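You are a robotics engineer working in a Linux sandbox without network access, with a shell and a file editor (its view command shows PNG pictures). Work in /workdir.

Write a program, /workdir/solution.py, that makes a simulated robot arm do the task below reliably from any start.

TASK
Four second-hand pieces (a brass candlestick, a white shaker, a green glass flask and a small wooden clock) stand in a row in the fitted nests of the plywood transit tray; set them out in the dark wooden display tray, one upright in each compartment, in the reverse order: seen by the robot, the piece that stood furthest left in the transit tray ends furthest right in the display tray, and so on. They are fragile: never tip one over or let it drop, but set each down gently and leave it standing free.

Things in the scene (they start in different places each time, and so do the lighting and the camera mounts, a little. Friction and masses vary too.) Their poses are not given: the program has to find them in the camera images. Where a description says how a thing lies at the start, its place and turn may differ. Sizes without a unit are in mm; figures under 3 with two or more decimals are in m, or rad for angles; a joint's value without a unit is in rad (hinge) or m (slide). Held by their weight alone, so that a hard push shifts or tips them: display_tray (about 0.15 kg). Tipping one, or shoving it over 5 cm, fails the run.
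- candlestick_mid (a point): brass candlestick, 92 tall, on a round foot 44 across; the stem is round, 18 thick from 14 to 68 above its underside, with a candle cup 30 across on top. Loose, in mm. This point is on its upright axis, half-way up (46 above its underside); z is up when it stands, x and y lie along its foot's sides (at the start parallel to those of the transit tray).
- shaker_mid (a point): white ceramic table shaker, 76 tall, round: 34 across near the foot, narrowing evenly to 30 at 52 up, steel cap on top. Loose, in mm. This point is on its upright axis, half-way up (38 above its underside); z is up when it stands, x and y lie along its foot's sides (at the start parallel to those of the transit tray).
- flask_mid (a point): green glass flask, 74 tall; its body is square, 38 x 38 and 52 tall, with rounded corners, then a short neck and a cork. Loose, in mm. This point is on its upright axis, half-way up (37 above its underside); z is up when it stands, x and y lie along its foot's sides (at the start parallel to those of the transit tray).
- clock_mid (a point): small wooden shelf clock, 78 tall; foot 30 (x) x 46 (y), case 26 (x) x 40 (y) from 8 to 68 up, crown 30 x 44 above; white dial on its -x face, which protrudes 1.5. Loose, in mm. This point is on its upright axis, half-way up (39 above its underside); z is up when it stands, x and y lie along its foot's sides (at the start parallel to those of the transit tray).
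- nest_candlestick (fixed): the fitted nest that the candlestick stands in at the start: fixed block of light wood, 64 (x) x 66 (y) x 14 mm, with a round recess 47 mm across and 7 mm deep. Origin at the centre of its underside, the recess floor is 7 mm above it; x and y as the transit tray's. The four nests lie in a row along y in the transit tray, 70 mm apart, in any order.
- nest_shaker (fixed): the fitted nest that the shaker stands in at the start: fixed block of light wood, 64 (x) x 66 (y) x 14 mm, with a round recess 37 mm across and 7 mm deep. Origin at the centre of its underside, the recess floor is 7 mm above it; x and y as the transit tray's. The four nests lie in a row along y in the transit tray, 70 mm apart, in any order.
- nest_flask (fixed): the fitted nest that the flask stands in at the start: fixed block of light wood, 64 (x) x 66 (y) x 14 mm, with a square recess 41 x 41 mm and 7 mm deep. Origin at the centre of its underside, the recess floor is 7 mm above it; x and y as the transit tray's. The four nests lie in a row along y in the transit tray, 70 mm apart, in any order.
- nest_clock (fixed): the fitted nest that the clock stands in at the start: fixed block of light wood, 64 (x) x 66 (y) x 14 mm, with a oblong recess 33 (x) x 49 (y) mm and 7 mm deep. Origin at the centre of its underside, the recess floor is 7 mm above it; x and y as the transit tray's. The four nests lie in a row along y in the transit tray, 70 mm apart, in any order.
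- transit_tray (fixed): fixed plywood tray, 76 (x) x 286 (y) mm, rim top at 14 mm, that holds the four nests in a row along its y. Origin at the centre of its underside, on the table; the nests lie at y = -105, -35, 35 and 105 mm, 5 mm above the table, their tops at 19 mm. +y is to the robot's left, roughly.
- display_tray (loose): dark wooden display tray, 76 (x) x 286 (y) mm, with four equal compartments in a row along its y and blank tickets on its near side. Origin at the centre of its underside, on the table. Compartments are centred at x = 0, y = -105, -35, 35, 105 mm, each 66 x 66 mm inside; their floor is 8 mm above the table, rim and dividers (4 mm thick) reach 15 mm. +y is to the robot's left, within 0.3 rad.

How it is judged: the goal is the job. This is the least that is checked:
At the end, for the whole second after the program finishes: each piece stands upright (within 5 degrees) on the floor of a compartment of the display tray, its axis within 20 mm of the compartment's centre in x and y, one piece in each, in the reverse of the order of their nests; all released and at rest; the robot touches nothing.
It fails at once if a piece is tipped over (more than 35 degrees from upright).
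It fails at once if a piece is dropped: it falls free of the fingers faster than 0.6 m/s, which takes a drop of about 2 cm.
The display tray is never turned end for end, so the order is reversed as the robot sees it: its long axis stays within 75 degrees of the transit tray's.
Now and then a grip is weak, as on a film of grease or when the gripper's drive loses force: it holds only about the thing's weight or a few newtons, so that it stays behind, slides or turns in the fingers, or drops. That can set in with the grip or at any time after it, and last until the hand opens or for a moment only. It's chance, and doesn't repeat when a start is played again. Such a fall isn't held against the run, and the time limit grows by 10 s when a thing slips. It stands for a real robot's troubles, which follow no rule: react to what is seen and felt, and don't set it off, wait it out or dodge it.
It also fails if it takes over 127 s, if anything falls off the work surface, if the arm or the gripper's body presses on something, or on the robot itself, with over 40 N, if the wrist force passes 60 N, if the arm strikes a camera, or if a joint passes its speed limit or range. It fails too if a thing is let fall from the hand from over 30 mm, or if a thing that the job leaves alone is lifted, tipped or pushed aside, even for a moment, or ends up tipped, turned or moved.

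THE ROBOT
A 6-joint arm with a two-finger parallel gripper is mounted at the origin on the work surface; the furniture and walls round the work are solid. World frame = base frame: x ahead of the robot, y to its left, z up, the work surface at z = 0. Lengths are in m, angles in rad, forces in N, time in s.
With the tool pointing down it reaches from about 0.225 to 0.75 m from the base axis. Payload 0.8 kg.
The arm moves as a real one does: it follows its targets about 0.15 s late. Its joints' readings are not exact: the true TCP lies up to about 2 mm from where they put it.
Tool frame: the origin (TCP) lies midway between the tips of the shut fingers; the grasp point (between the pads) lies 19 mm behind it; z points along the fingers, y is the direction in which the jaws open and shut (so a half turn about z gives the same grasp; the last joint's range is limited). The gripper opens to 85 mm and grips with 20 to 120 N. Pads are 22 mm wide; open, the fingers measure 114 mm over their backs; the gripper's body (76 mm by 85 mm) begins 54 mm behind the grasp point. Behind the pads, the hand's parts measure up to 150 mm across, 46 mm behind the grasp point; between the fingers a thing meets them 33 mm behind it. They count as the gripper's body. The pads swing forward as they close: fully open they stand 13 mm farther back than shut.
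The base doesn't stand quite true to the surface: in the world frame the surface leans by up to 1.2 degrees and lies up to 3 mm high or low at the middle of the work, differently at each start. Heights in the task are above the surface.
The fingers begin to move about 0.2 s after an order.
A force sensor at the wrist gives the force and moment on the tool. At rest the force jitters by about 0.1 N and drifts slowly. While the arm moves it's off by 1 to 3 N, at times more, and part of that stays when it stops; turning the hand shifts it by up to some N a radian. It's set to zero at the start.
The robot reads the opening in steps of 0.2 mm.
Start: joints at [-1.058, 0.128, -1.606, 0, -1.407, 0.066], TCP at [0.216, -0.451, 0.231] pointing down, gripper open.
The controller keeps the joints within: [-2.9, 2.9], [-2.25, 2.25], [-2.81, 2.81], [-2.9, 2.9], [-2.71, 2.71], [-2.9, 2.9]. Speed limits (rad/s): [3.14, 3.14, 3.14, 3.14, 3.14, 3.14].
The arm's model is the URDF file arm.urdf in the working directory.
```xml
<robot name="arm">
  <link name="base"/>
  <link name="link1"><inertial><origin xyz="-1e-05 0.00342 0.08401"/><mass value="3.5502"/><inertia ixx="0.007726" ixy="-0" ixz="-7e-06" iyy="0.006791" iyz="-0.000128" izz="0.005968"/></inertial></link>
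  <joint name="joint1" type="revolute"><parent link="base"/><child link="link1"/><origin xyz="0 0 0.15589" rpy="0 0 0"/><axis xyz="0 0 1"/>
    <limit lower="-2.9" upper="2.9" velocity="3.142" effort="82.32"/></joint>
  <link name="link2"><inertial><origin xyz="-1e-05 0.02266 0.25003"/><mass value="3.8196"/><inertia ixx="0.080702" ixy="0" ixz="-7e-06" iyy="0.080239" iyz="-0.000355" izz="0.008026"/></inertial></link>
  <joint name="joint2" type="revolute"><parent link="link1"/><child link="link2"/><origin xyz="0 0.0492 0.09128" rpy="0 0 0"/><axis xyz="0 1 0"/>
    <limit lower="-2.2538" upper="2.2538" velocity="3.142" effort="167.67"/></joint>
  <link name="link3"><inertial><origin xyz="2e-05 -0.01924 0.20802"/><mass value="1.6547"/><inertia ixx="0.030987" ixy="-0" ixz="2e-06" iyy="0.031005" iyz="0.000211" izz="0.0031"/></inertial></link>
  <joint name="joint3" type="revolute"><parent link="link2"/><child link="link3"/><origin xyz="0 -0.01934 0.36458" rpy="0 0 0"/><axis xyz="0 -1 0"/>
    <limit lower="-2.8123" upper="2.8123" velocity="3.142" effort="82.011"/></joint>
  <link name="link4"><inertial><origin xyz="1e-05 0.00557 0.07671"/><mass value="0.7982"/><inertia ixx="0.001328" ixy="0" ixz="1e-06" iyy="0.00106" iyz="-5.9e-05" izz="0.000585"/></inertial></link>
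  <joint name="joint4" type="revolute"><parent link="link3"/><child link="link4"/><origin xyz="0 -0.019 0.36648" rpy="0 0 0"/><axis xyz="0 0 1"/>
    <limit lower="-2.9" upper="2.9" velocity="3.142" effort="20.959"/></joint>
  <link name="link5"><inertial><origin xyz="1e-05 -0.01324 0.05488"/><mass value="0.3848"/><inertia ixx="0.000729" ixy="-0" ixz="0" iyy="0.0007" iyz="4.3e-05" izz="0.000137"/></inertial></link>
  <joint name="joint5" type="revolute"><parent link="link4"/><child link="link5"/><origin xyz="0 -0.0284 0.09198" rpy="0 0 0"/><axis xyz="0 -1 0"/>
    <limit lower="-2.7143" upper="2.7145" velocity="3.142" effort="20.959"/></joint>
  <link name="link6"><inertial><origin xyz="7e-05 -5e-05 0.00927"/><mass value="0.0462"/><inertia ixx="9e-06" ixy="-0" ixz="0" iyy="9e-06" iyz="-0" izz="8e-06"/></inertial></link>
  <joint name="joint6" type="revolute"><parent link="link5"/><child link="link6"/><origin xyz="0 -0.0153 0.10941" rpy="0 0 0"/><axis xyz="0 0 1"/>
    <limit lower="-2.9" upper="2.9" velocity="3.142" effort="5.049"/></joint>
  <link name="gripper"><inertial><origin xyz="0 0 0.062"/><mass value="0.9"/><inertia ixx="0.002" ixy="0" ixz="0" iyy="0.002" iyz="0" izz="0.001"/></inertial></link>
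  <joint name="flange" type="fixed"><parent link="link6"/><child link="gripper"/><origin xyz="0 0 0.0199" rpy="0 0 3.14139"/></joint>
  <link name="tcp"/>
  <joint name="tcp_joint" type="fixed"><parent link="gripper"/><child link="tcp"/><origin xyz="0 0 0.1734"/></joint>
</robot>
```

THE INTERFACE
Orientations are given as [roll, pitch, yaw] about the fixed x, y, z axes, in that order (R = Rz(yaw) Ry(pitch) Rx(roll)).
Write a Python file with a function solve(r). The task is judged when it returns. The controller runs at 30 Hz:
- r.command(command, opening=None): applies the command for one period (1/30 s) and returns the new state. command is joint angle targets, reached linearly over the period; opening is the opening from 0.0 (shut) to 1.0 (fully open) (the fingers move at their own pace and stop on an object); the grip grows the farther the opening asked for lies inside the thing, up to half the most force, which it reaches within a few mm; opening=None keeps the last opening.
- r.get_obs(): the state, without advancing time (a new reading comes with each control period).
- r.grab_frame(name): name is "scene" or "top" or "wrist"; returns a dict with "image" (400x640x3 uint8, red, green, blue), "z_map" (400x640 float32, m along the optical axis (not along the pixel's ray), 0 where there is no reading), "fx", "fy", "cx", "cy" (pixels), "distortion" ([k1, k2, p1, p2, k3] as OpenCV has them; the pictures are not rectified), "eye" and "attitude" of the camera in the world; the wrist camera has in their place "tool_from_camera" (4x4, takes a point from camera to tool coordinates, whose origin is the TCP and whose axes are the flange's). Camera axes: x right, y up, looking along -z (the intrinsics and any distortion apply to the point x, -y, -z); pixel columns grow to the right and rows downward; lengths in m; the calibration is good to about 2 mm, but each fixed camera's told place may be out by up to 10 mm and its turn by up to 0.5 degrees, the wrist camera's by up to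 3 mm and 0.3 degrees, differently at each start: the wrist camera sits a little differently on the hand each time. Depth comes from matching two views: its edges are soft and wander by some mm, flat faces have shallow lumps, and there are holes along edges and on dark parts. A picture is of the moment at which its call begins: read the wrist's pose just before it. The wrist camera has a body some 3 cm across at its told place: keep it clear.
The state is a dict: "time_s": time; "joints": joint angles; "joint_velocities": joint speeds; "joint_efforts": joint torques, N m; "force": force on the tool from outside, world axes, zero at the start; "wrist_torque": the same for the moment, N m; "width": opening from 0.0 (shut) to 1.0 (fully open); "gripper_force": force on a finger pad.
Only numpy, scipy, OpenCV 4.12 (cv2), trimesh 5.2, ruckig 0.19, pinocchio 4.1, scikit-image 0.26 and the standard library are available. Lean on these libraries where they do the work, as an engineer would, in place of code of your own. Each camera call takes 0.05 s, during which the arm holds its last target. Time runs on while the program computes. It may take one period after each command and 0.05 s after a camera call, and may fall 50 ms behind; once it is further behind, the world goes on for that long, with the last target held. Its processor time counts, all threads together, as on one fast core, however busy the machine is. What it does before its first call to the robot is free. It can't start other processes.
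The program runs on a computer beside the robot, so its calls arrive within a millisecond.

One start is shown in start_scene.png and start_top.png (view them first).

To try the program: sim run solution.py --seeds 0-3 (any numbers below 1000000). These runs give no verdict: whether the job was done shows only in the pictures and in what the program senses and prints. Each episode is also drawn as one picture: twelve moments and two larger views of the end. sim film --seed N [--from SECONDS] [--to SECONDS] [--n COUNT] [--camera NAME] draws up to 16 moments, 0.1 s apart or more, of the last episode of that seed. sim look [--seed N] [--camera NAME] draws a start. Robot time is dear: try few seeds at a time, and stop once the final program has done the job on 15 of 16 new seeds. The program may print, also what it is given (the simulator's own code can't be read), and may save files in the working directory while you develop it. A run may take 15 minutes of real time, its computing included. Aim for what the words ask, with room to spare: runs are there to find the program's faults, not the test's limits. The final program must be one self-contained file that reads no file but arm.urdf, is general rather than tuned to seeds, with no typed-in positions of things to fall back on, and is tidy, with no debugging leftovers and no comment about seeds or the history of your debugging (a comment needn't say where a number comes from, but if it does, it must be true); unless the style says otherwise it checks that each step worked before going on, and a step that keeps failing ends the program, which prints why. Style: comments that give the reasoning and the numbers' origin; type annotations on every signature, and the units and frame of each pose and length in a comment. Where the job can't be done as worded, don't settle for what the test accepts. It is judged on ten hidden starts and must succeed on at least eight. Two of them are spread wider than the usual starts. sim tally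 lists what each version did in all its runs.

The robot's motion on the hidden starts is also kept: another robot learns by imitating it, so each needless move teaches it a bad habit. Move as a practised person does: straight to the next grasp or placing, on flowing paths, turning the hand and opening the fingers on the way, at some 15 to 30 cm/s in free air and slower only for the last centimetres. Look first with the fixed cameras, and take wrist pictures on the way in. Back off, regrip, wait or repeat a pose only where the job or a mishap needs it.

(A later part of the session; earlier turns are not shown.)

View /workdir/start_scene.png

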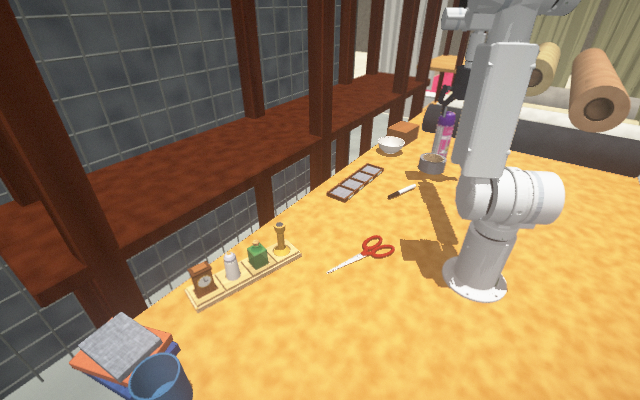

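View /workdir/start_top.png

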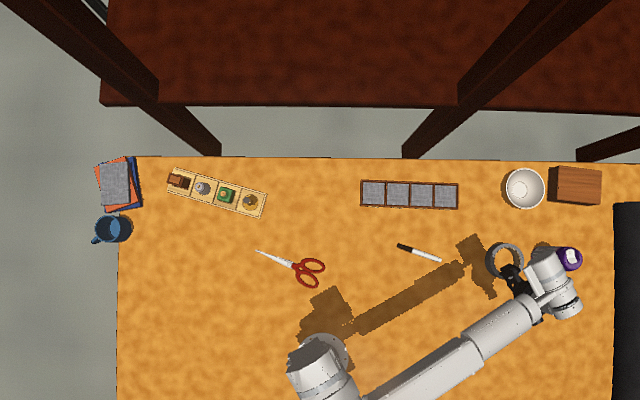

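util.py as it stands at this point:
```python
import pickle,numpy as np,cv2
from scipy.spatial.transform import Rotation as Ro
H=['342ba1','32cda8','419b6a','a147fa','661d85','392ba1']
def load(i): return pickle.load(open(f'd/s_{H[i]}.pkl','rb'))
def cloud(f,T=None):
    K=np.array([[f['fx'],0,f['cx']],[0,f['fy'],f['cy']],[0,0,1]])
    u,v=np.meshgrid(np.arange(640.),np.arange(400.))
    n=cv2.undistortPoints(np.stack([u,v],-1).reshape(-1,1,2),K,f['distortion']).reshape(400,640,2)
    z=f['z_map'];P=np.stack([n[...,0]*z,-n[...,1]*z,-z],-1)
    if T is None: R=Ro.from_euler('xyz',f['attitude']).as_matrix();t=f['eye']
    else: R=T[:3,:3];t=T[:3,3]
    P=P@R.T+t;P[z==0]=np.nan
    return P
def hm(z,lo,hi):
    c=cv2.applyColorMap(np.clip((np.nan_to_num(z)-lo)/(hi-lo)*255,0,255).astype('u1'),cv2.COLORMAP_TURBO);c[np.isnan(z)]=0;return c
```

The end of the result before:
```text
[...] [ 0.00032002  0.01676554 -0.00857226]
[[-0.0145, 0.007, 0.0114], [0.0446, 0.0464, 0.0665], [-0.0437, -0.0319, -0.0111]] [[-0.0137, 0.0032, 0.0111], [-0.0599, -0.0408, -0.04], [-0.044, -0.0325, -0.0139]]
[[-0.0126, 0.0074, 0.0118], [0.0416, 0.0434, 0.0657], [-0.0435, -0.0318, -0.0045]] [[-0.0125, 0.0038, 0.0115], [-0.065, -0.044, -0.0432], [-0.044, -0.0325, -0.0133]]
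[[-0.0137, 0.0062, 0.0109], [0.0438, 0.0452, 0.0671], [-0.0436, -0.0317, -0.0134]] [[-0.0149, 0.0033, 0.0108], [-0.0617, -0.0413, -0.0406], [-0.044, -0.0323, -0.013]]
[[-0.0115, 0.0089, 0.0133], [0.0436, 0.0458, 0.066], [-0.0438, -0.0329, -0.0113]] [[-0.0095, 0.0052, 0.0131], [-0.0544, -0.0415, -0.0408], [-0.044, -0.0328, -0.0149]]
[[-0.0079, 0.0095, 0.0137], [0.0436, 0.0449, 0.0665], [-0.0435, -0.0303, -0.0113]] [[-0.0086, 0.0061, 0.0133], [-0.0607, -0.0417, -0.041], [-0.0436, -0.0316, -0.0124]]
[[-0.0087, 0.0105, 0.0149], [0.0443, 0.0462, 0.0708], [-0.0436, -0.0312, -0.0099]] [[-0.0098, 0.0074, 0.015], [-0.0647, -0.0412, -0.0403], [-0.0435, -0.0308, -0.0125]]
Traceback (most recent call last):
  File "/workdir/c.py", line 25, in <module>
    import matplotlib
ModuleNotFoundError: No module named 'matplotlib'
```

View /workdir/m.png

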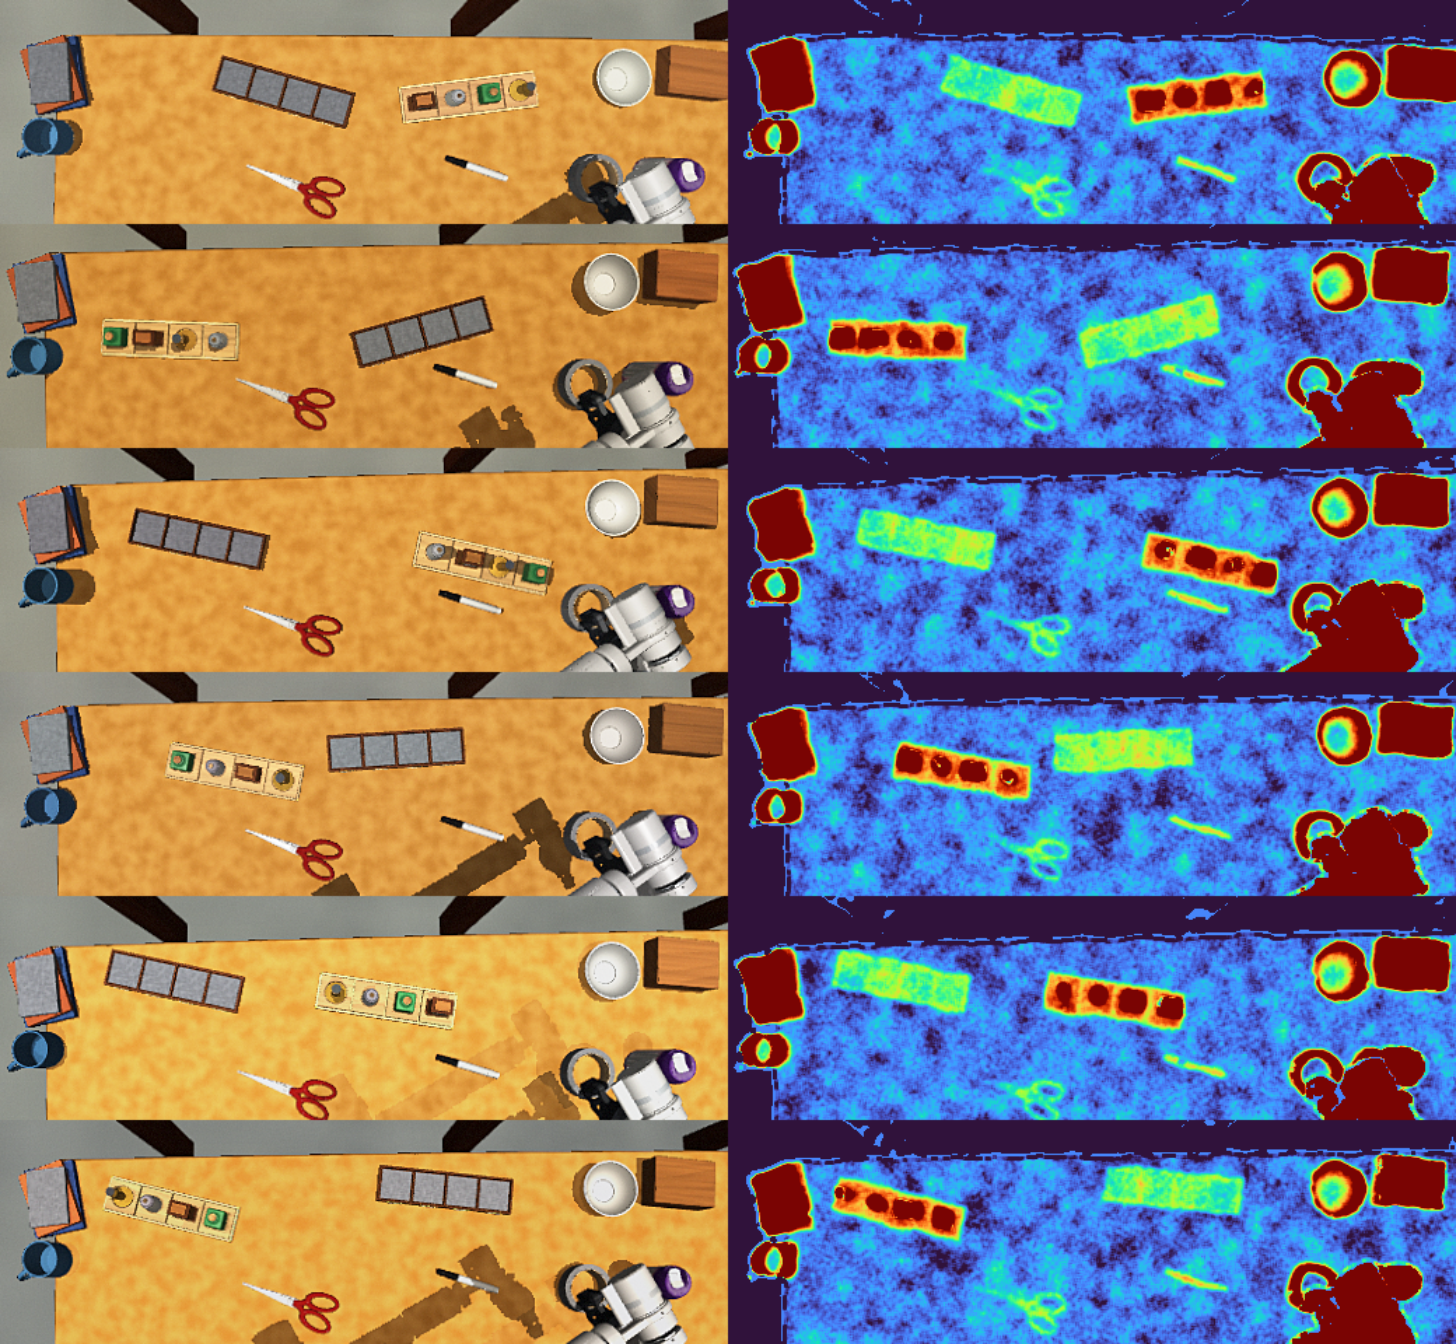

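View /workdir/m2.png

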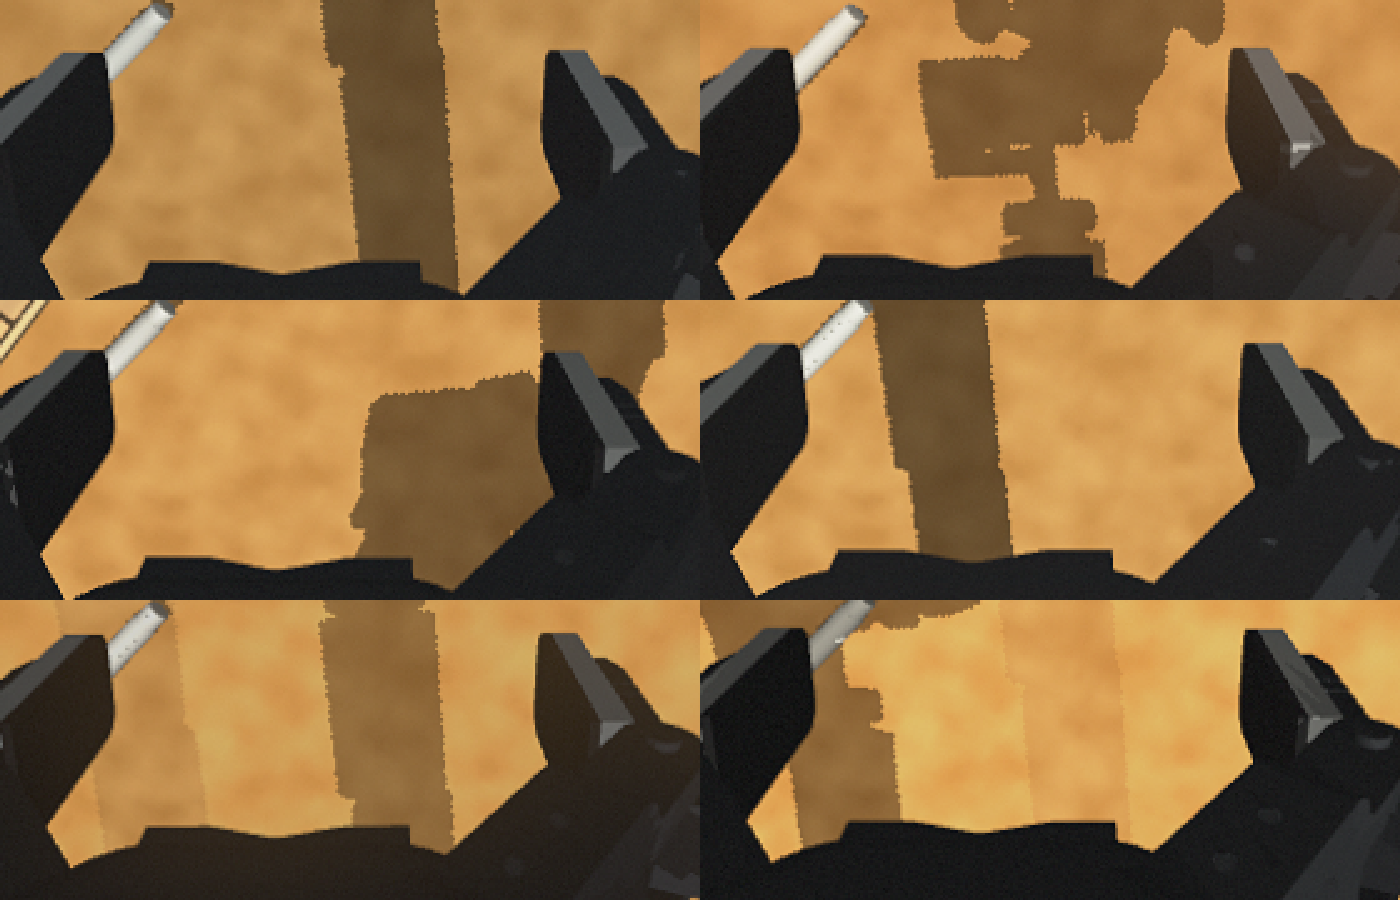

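```bash
cd /workdir; cat > look.py <<'E'
import numpy as np,cv2,pickle,hashlib,time,pinocchio as pin
from scipy.spatial.transform import Rotation as Ro
def cloud(f,T=None):
    K=np.array([[f['fx'],0,f['cx']],[0,f['fy'],f['cy']],[0,0,1]])
    u,v=np.meshgrid(np.arange(640.),np.arange(400.))
    n=cv2.undistortPoints(np.stack([u,v],-1).reshape(-1,1,2),K,f['distortion']).reshape(400,640,2)
    z=f['z_map'];P=np.stack([n[...,0]*z,-n[...,1]*z,-z],-1)
    R=Ro.from_euler('xyz',f['attitude']).as_matrix();t=f['eye']
    P=P@R.T+t;P[z==0]=np.nan
    return P
def plane(P):
    A=np.c_[P[:,:2],np.ones(len(P))]
    m=abs(P[:,2]-np.median(P[:,2]))<.025
    for tol in(.012,.006,.004,.004):
        c=np.linalg.lstsq(A[m],P[m,2],rcond=None)[0];m=abs(A@c-P[:,2])<tol
    return c
def coarse(f):
    P=cloud(f).reshape(-1,3);P=P[np.isfinite(P[:,0])]
    P=P[(np.hypot(P[:,0],P[:,1])<.8)&(P[:,0]>.15)&(abs(P[:,2]-.03)<.1)]
    c=plane(P[::5]);h=P[:,2]-P[:,:2]@c[:2]-c[2]
    best={}
    g=.004
    for yaw in np.arange(-.7,.71,.035):
        q=P[:,:2]@np.array([[np.cos(yaw),-np.sin(yaw)],[np.sin(yaw),np.cos(yaw)]])
        lo=q.min(0);ij=((q-lo)/g).astype(int);sh=ij.max(0)+1;k=ij[:,0]*sh[1]+ij[:,1]
        def box(w,a,b): return cv2.boxFilter(np.bincount(k,w,sh[0]*sh[1]).reshape(sh).astype('f4'),-1,(b,a),normalize=False,borderType=0)
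        one=np.ones(len(h));n=box(one,19,71)+20;N=box(one,27,79)+40
        flat=1.*(h<.005);ring=(box(flat,27,79)-box(flat,19,71))/(N-n)
        for name,s in(('d',ring+box(1.*((h>.005)&(h<.018)),19,71)/n),('t',ring+box(1.*(h>.013),19,71)/n)):
            i=np.unravel_index(s.argmax(),s.shape)
            if s[i]>best.get(name,(0,))[0]:
                p=lo+(np.array(i)+.5)*g
                best[name]=(s[i],p[0]*np.cos(yaw)-p[1]*np.sin(yaw),p[0]*np.sin(yaw)+p[1]*np.cos(yaw),yaw)
    return best,c
M=pin.buildModelFromUrdf('/workdir/arm.urdf');D=M.createData();F=M.getFrameId('tcp')
def fk(q): pin.framesForwardKinematics(M,D,q);return D.oMf[F].homogeneous.copy()
def ik(p,q):
    R=Ro.from_euler('xyz',[np.pi,0,p[3]]).as_matrix()
    for _ in range(5):
        T=fk(q);e=np.r_[p[:3]-T[:3,3],pin.log3(R@T[:3,:3].T)]
        q=q+np.linalg.solve(pin.computeFrameJacobian(M,D,q,F,pin.LOCAL_WORLD_ALIGNED),e)
    return q
def solve(r):
    o=r.get_obs();top=r.grab_frame('top');b,c=coarse(top);print(b)
    log=[];fr=[(o,fk(o['joints']),r.grab_frame('wrist'))]
    q=o['joints'];T=fk(q);p=np.r_[T[:3,3],np.arctan2(T[1,0],T[0,0])]
    def go(t,dur,op=None,shots=()):
        nonlocal p,q
        n=int(dur*30)
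        for i in range(1,n+1):
            s=i/n;s=s**3*(10-15*s+6*s*s);pp=p+(t-p)*s;q=ik(pp,q);o=r.command(q,op);log.append((o,pp,fk(o['joints'])[:3,3]))
            if i in shots: fr.append((o,fk(o['joints']),r.grab_frame('wrist')))
        p=t
    def at(k,y,z,x=0):
        _,X,Y,a=b[k];return np.array([X-np.sin(a)*y+x*np.cos(a),Y+np.cos(a)*y+x*np.sin(a),z,a-np.pi/2])
    go(at('t',-.105,.15),3,.75,(60,));go(p,.4,None,(12,))
    for y in(-.035,.035,.105): go(at('t',y,.15),.8,None,(14,));go(p,.3,None,(9,))
    go(at('d',0,.15),3,None,(60,));go(p,.3,None,(9,))
    go(at('d',0,.13),1,.35);go(p,.5,None,(15,))
    h=hashlib.md5(top['eye'].__repr__().encode()).hexdigest()[:6]
    pickle.dump((b,c,fr,log),open(f'/workdir/d/v_{h}.pkl','wb'))
E
python3 -c "
import util,look,time
for i in range(6):
  f=util.load(i)[1]['top'];t=time.time();print({k:[round(float(x),3) for x in v] for k,v in look.coarse(f)[0].items()},time.time()-t)"
sim run look.py --seeds 0-1
```

```text
{'d': [1.658, 0.462, 0.123, -0.28], 't': [1.66, 0.453, -0.261, 0.105]} 0.4436819553375244
{'d': [1.572, 0.389, -0.173, 0.245], 't': [1.663, 0.383, 0.349, -0.07]} 0.42134904861450195
{'d': [1.655, 0.46, 0.298, -0.21], 't': [1.667, 0.392, -0.302, -0.245]} 0.4262425899505615
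{'d': [1.652, 0.47, -0.128, 0.035], 't': [1.645, 0.431, 0.211, -0.175]} 0.4681589603424072
{'d': [1.618, 0.494, 0.333, -0.245], 't': [1.622, 0.434, -0.108, -0.175]} 0.401003360748291
{'d': [1.585, 0.495, -0.234, -0.105], 't': [1.639, 0.468, 0.348, -0.245]} 0.42192769050598145
seed 0: ran (13.65 s, 0.2 s of it while the program computed)
  peaks (forces smoothed over 0.04 s; joint_speed as a share of its limit): {'wrist_N': 0.65, 'joint_speed': 0.19}
  printed:
    {'d': (np.float32(1.6578263), np.float64(0.46210116526242345), np.float64(0.12273196460456332), np.float64(-0.2799999999999996)), 't': (np.float32(1.659627), np.float64(0.45320425374645673), np.float64(-0.26066123743272024), np.float64(0.10500000000000076))}
seed 1: ran (13.71 s, 0.26 s of it while the program computed)
  peaks (forces smoothed over 0.04 s; joint_speed as a share of its limit): {'wrist_N': 1.6, 'joint_speed': 0.53}
  printed:
    {'d': (np.float32(1.5724149), np.float64(0.38872473618524184), np.float64(-0.1726018044758154), np.float64(0.24500000000000088)), 't': (np.float32(1.6633828), np.float64(0.3831977929297269), np.float64(0.34883192609731056), np.float64(-0.0699999999999994))}
seed 0 drawn, picture: /workdir/pics/film_8_0.png
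seed 1 drawn, picture: /workdir/pics/film_8_1.png
2 run
```

```bash
cd /workdir; cat > v.py <<'E'
from util import *
b,c,fr,log=pickle.load(open('d/v_342ba1.pkl','rb'))
rows=[]
for k in (1,2,4,8,10,11):
    o,T,f=fr[k];P=cloud(f,T@f['tool_from_camera'])
    rows.append(np.hstack([f['image'][...,::-1],hm(P[...,2],-.01,.11)]))
cv2.imwrite('m.png',np.vstack(rows[:3]));cv2.imwrite('m2.png',np.vstack(rows[3:]))
for o,pp,t in log[52:72]: print(round(o['time_s'],3),pp[:3].round(4),t.round(4),o['joint_velocities'][0].round(3),o['force'].round(2))
for o,pp,t in log[-46:-20]: print(round(o['time_s'],3),o['width'])
print(log[-1])
E
python3 v.py
```

View /workdir/m.png

View /workdir/m2.png

```text
2.067 [ 0.3806 -0.394   0.1773] [ 0.359  -0.4006  0.1834] 0.271 [ 0.15 -0.42 -0.45]
2.1 [ 0.3854 -0.3923  0.1757] [ 0.364  -0.3989  0.1817] 0.265 [-0.14  0.07  0.31]
2.133 [ 0.3902 -0.3907  0.1742] [ 0.369  -0.3971  0.18  ] 0.26 [-0.17  0.19  0.12]
2.167 [ 0.3948 -0.3891  0.1727] [ 0.374  -0.3954  0.1784] 0.254 [-0.18  0.1  -0.44]
2.2 [ 0.3993 -0.3875  0.1712] [ 0.3789 -0.3937  0.1768] 0.248 [-0.61 -0.13  0.02]
2.233 [ 0.4037 -0.386   0.1698] [ 0.3837 -0.392   0.1752] 0.242 [-0.06  0.35  0.08]
2.267 [ 0.408  -0.3845  0.1684] [ 0.3884 -0.3904  0.1737] 0.237 [-0.07  0.37  0.32]
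2.3 [ 0.4121 -0.3831  0.167 ] [ 0.393  -0.3888  0.1722] 0.229 [0.08 0.74 0.34]
2.383 [ 0.4161 -0.3817  0.1657] [ 0.4038 -0.385   0.1686] 0.179 [ 0.51 -0.03 -0.75]
2.417 [ 0.42   -0.3804  0.1644] [ 0.407  -0.3839  0.1674] 0.142 [ 0.58  0.24 -0.35]
2.45 [ 0.4237 -0.3791  0.1632] [ 0.4098 -0.3829  0.1665] 0.134 [-0.04  0.46 -0.33]
2.483 [ 0.4273 -0.3778  0.1621] [ 0.4126 -0.3819  0.1657] 0.14 [-0.33 -0.2  -0.37]
2.517 [ 0.4307 -0.3767  0.1609] [ 0.4158 -0.381   0.165 ] 0.15 [-0.39 -0.29 -0.23]
2.55 [ 0.434  -0.3755  0.1599] [ 0.4192 -0.38    0.1641] 0.156 [-0.02 -0.07  0.02]
2.583 [ 0.437  -0.3745  0.1589] [ 0.4226 -0.379   0.1632] 0.159 [ 0.11 -0.04  0.13]
2.617 [ 0.44   -0.3735  0.1579] [ 0.4261 -0.3779  0.1621] 0.157 [ 0.2  -0.1  -0.19]
2.65 [ 0.4427 -0.3725  0.157 ] [ 0.4294 -0.3768  0.161 ] 0.153 [ 0.51 -0.06 -0.08]
2.683 [ 0.4452 -0.3716  0.1562] [ 0.4327 -0.3757  0.16  ] 0.148 [ 0.14  0.07 -0.52]
2.717 [ 0.4476 -0.3708  0.1554] [ 0.4358 -0.3747  0.159 ] 0.139 [ 0.44  0.76 -0.83]
2.75 [ 0.4498 -0.3701  0.1547] [ 0.4388 -0.3736  0.158 ] 0.131 [ 0.51  0.45 -0.67]
10.75 0.750655737704918
10.833 0.750655737704918
10.867 0.750655737704918
10.9 0.750655737704918
10.933 0.750655737704918
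10.967 0.750655737704918
11.0 0.750655737704918
11.033 0.7083255269320843
11.067 0.6547072599531616
11.1 0.5954449648711944
11.133 0.5390046838407494
11.167 0.47974238875878217
11.2 0.420480093676815
11.233 0.36403981264637003
11.267 0.352751756440281
11.3 0.3499297423887588
11.333 0.3499297423887588
11.367 0.3499297423887588
11.4 0.3499297423887588
11.433 0.3499297423887588
11.467 0.3499297423887588
11.5 0.3499297423887588
11.533 0.3499297423887588
11.567 0.3499297423887588
11.6 0.3499297423887588
11.633 0.3499297423887588
({'time_s': 12.3, 'joints': array([ 3.28341519e-01,  1.46590656e-01, -1.81598048e+00, -4.86912177e-05,
       -1.17886992e+00,  2.17937618e+00]), 'joint_velocities': array([ 0.00071289,  0.00026688, -0.0005746 ,  0.00131525,  0.0026891 ,
        0.00036032]), 'joint_efforts': array([ 9.97865669e-01, -1.28363524e+01,  1.05993450e+01, -2.99135531e-01,
        3.20287559e-01, -1.23877800e-02]), 'force': array([ 0.68419865, -0.19785399, -0.12966702]), 'wrist_torque': array([-0.00935452, -0.0112913 , -0.00451961]), 'gripper_force': 0.0, 'width': 0.3499297423887588}, array([ 0.46210117,  0.12273196,  0.13      , -1.85079633]), array([0.46213442, 0.12272889, 0.1300783 ]))
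```

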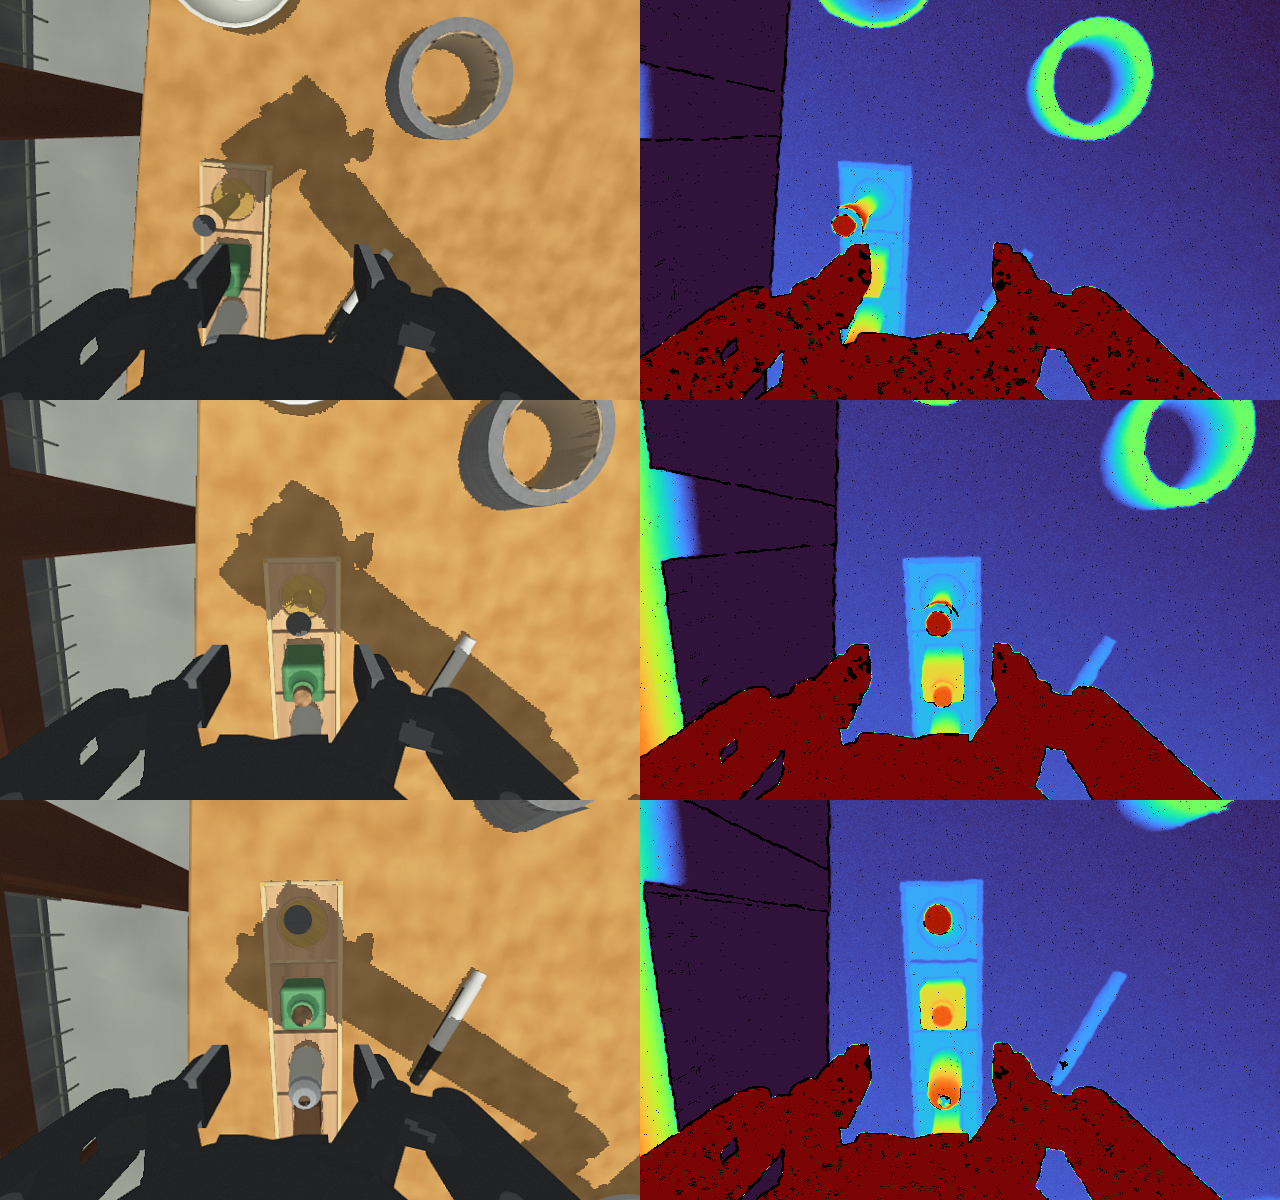

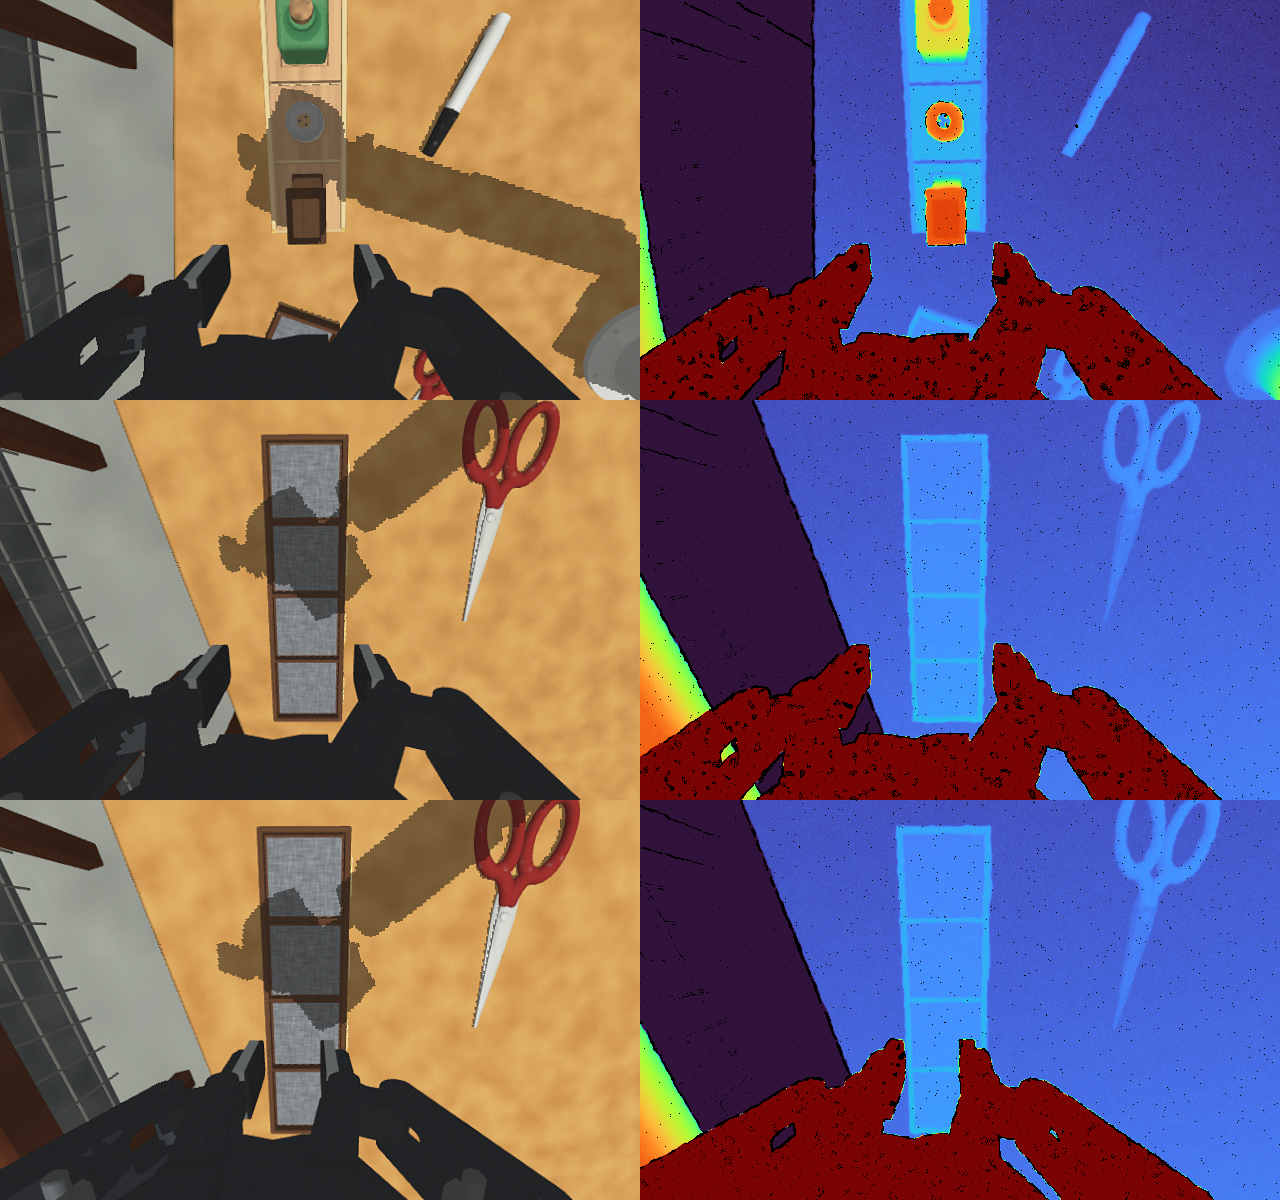

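```bash
cd /workdir; cat > v2.py <<'E'
from util import *
import look
b,c,fr,log=pickle.load(open('d/v_342ba1.pkl','rb'))
_,X,Y,a=b['t'];R=Ro.from_euler('z',a).as_matrix()
cols=[]
for j,y in enumerate((-.105,-.035,.035,.105)):
    o,T,f=fr[2+2*j];P=cloud(f,T@f['tool_from_camera']);I=f['image'][np.isfinite(P[...,0])];P=P[np.isfinite(P[...,0])]
    cc=look.plane(P[(abs(P[:,2])<.03)][::5]);print(cc)
    n=np.r_[-cc[:2],1];Rt=Ro.align_vectors([n],[[0,0,1]])[0].as_matrix()
    Q=(P-[X,Y,cc@[X,Y,1]])@Rt@R-[0,y,0];m=(abs(Q[:,0])<.05)&(abs(Q[:,1])<.04)&(Q[:,2]<.12);Q=Q[m];I=I[m]
    im=np.full((1300,400,3),255,'u1')
    for k in range(0,111,10):
        for off in(450,900): cv2.line(im,(0,off-4*k),(400,off-4*k),(220,220,220));cv2.putText(im,str(k-12),(0,off-4*k),0,.4,(0,0,0))
    for k in range(0,400,40): cv2.line(im,(k,0),(k,1300),(220,220,220))
    for q,i in zip(Q*4000,I):
        col=tuple(int(x) for x in i[::-1])
        cv2.circle(im,(int(200+q[0]),int(450-q[2])),1,col,-1);cv2.circle(im,(int(200+q[1]),int(900-q[2])),1,col,-1)
        if q[2]>100: cv2.circle(im,(int(200+q[0]),int(1100+q[1])),1,col,-1)
    cols.append(im)
cv2.imwrite('m.png',np.hstack(cols))
o,T,f=fr[11];Q=cloud(f,f['tool_from_camera']);Q=Q[Q[...,2]<.02]
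im=np.full((600,1200,3),255,'u1')
for k in range(0,1200,40): cv2.line(im,(k,0),(k,600),(220,220,220));cv2.line(im,(0,k),(1200,k),(220,220,220))
for q in Q*4000: cv2.circle(im,(int(400+q[1]),int(560+q[2])),0,(0,0,0),-1);cv2.circle(im,(int(1000+q[0]),int(560+q[2])),0,(0,0,0),-1)
cv2.imwrite('m2.png',im)
E
python3 v2.py
```

View /workdir/m.png

View /workdir/m2.png

```text
[0.00657145 0.01772017 0.00192332]
[0.00607982 0.01789401 0.0017136 ]
[0.00541276 0.01831106 0.00160317]
[0.0046626  0.01871757 0.00149118]
```

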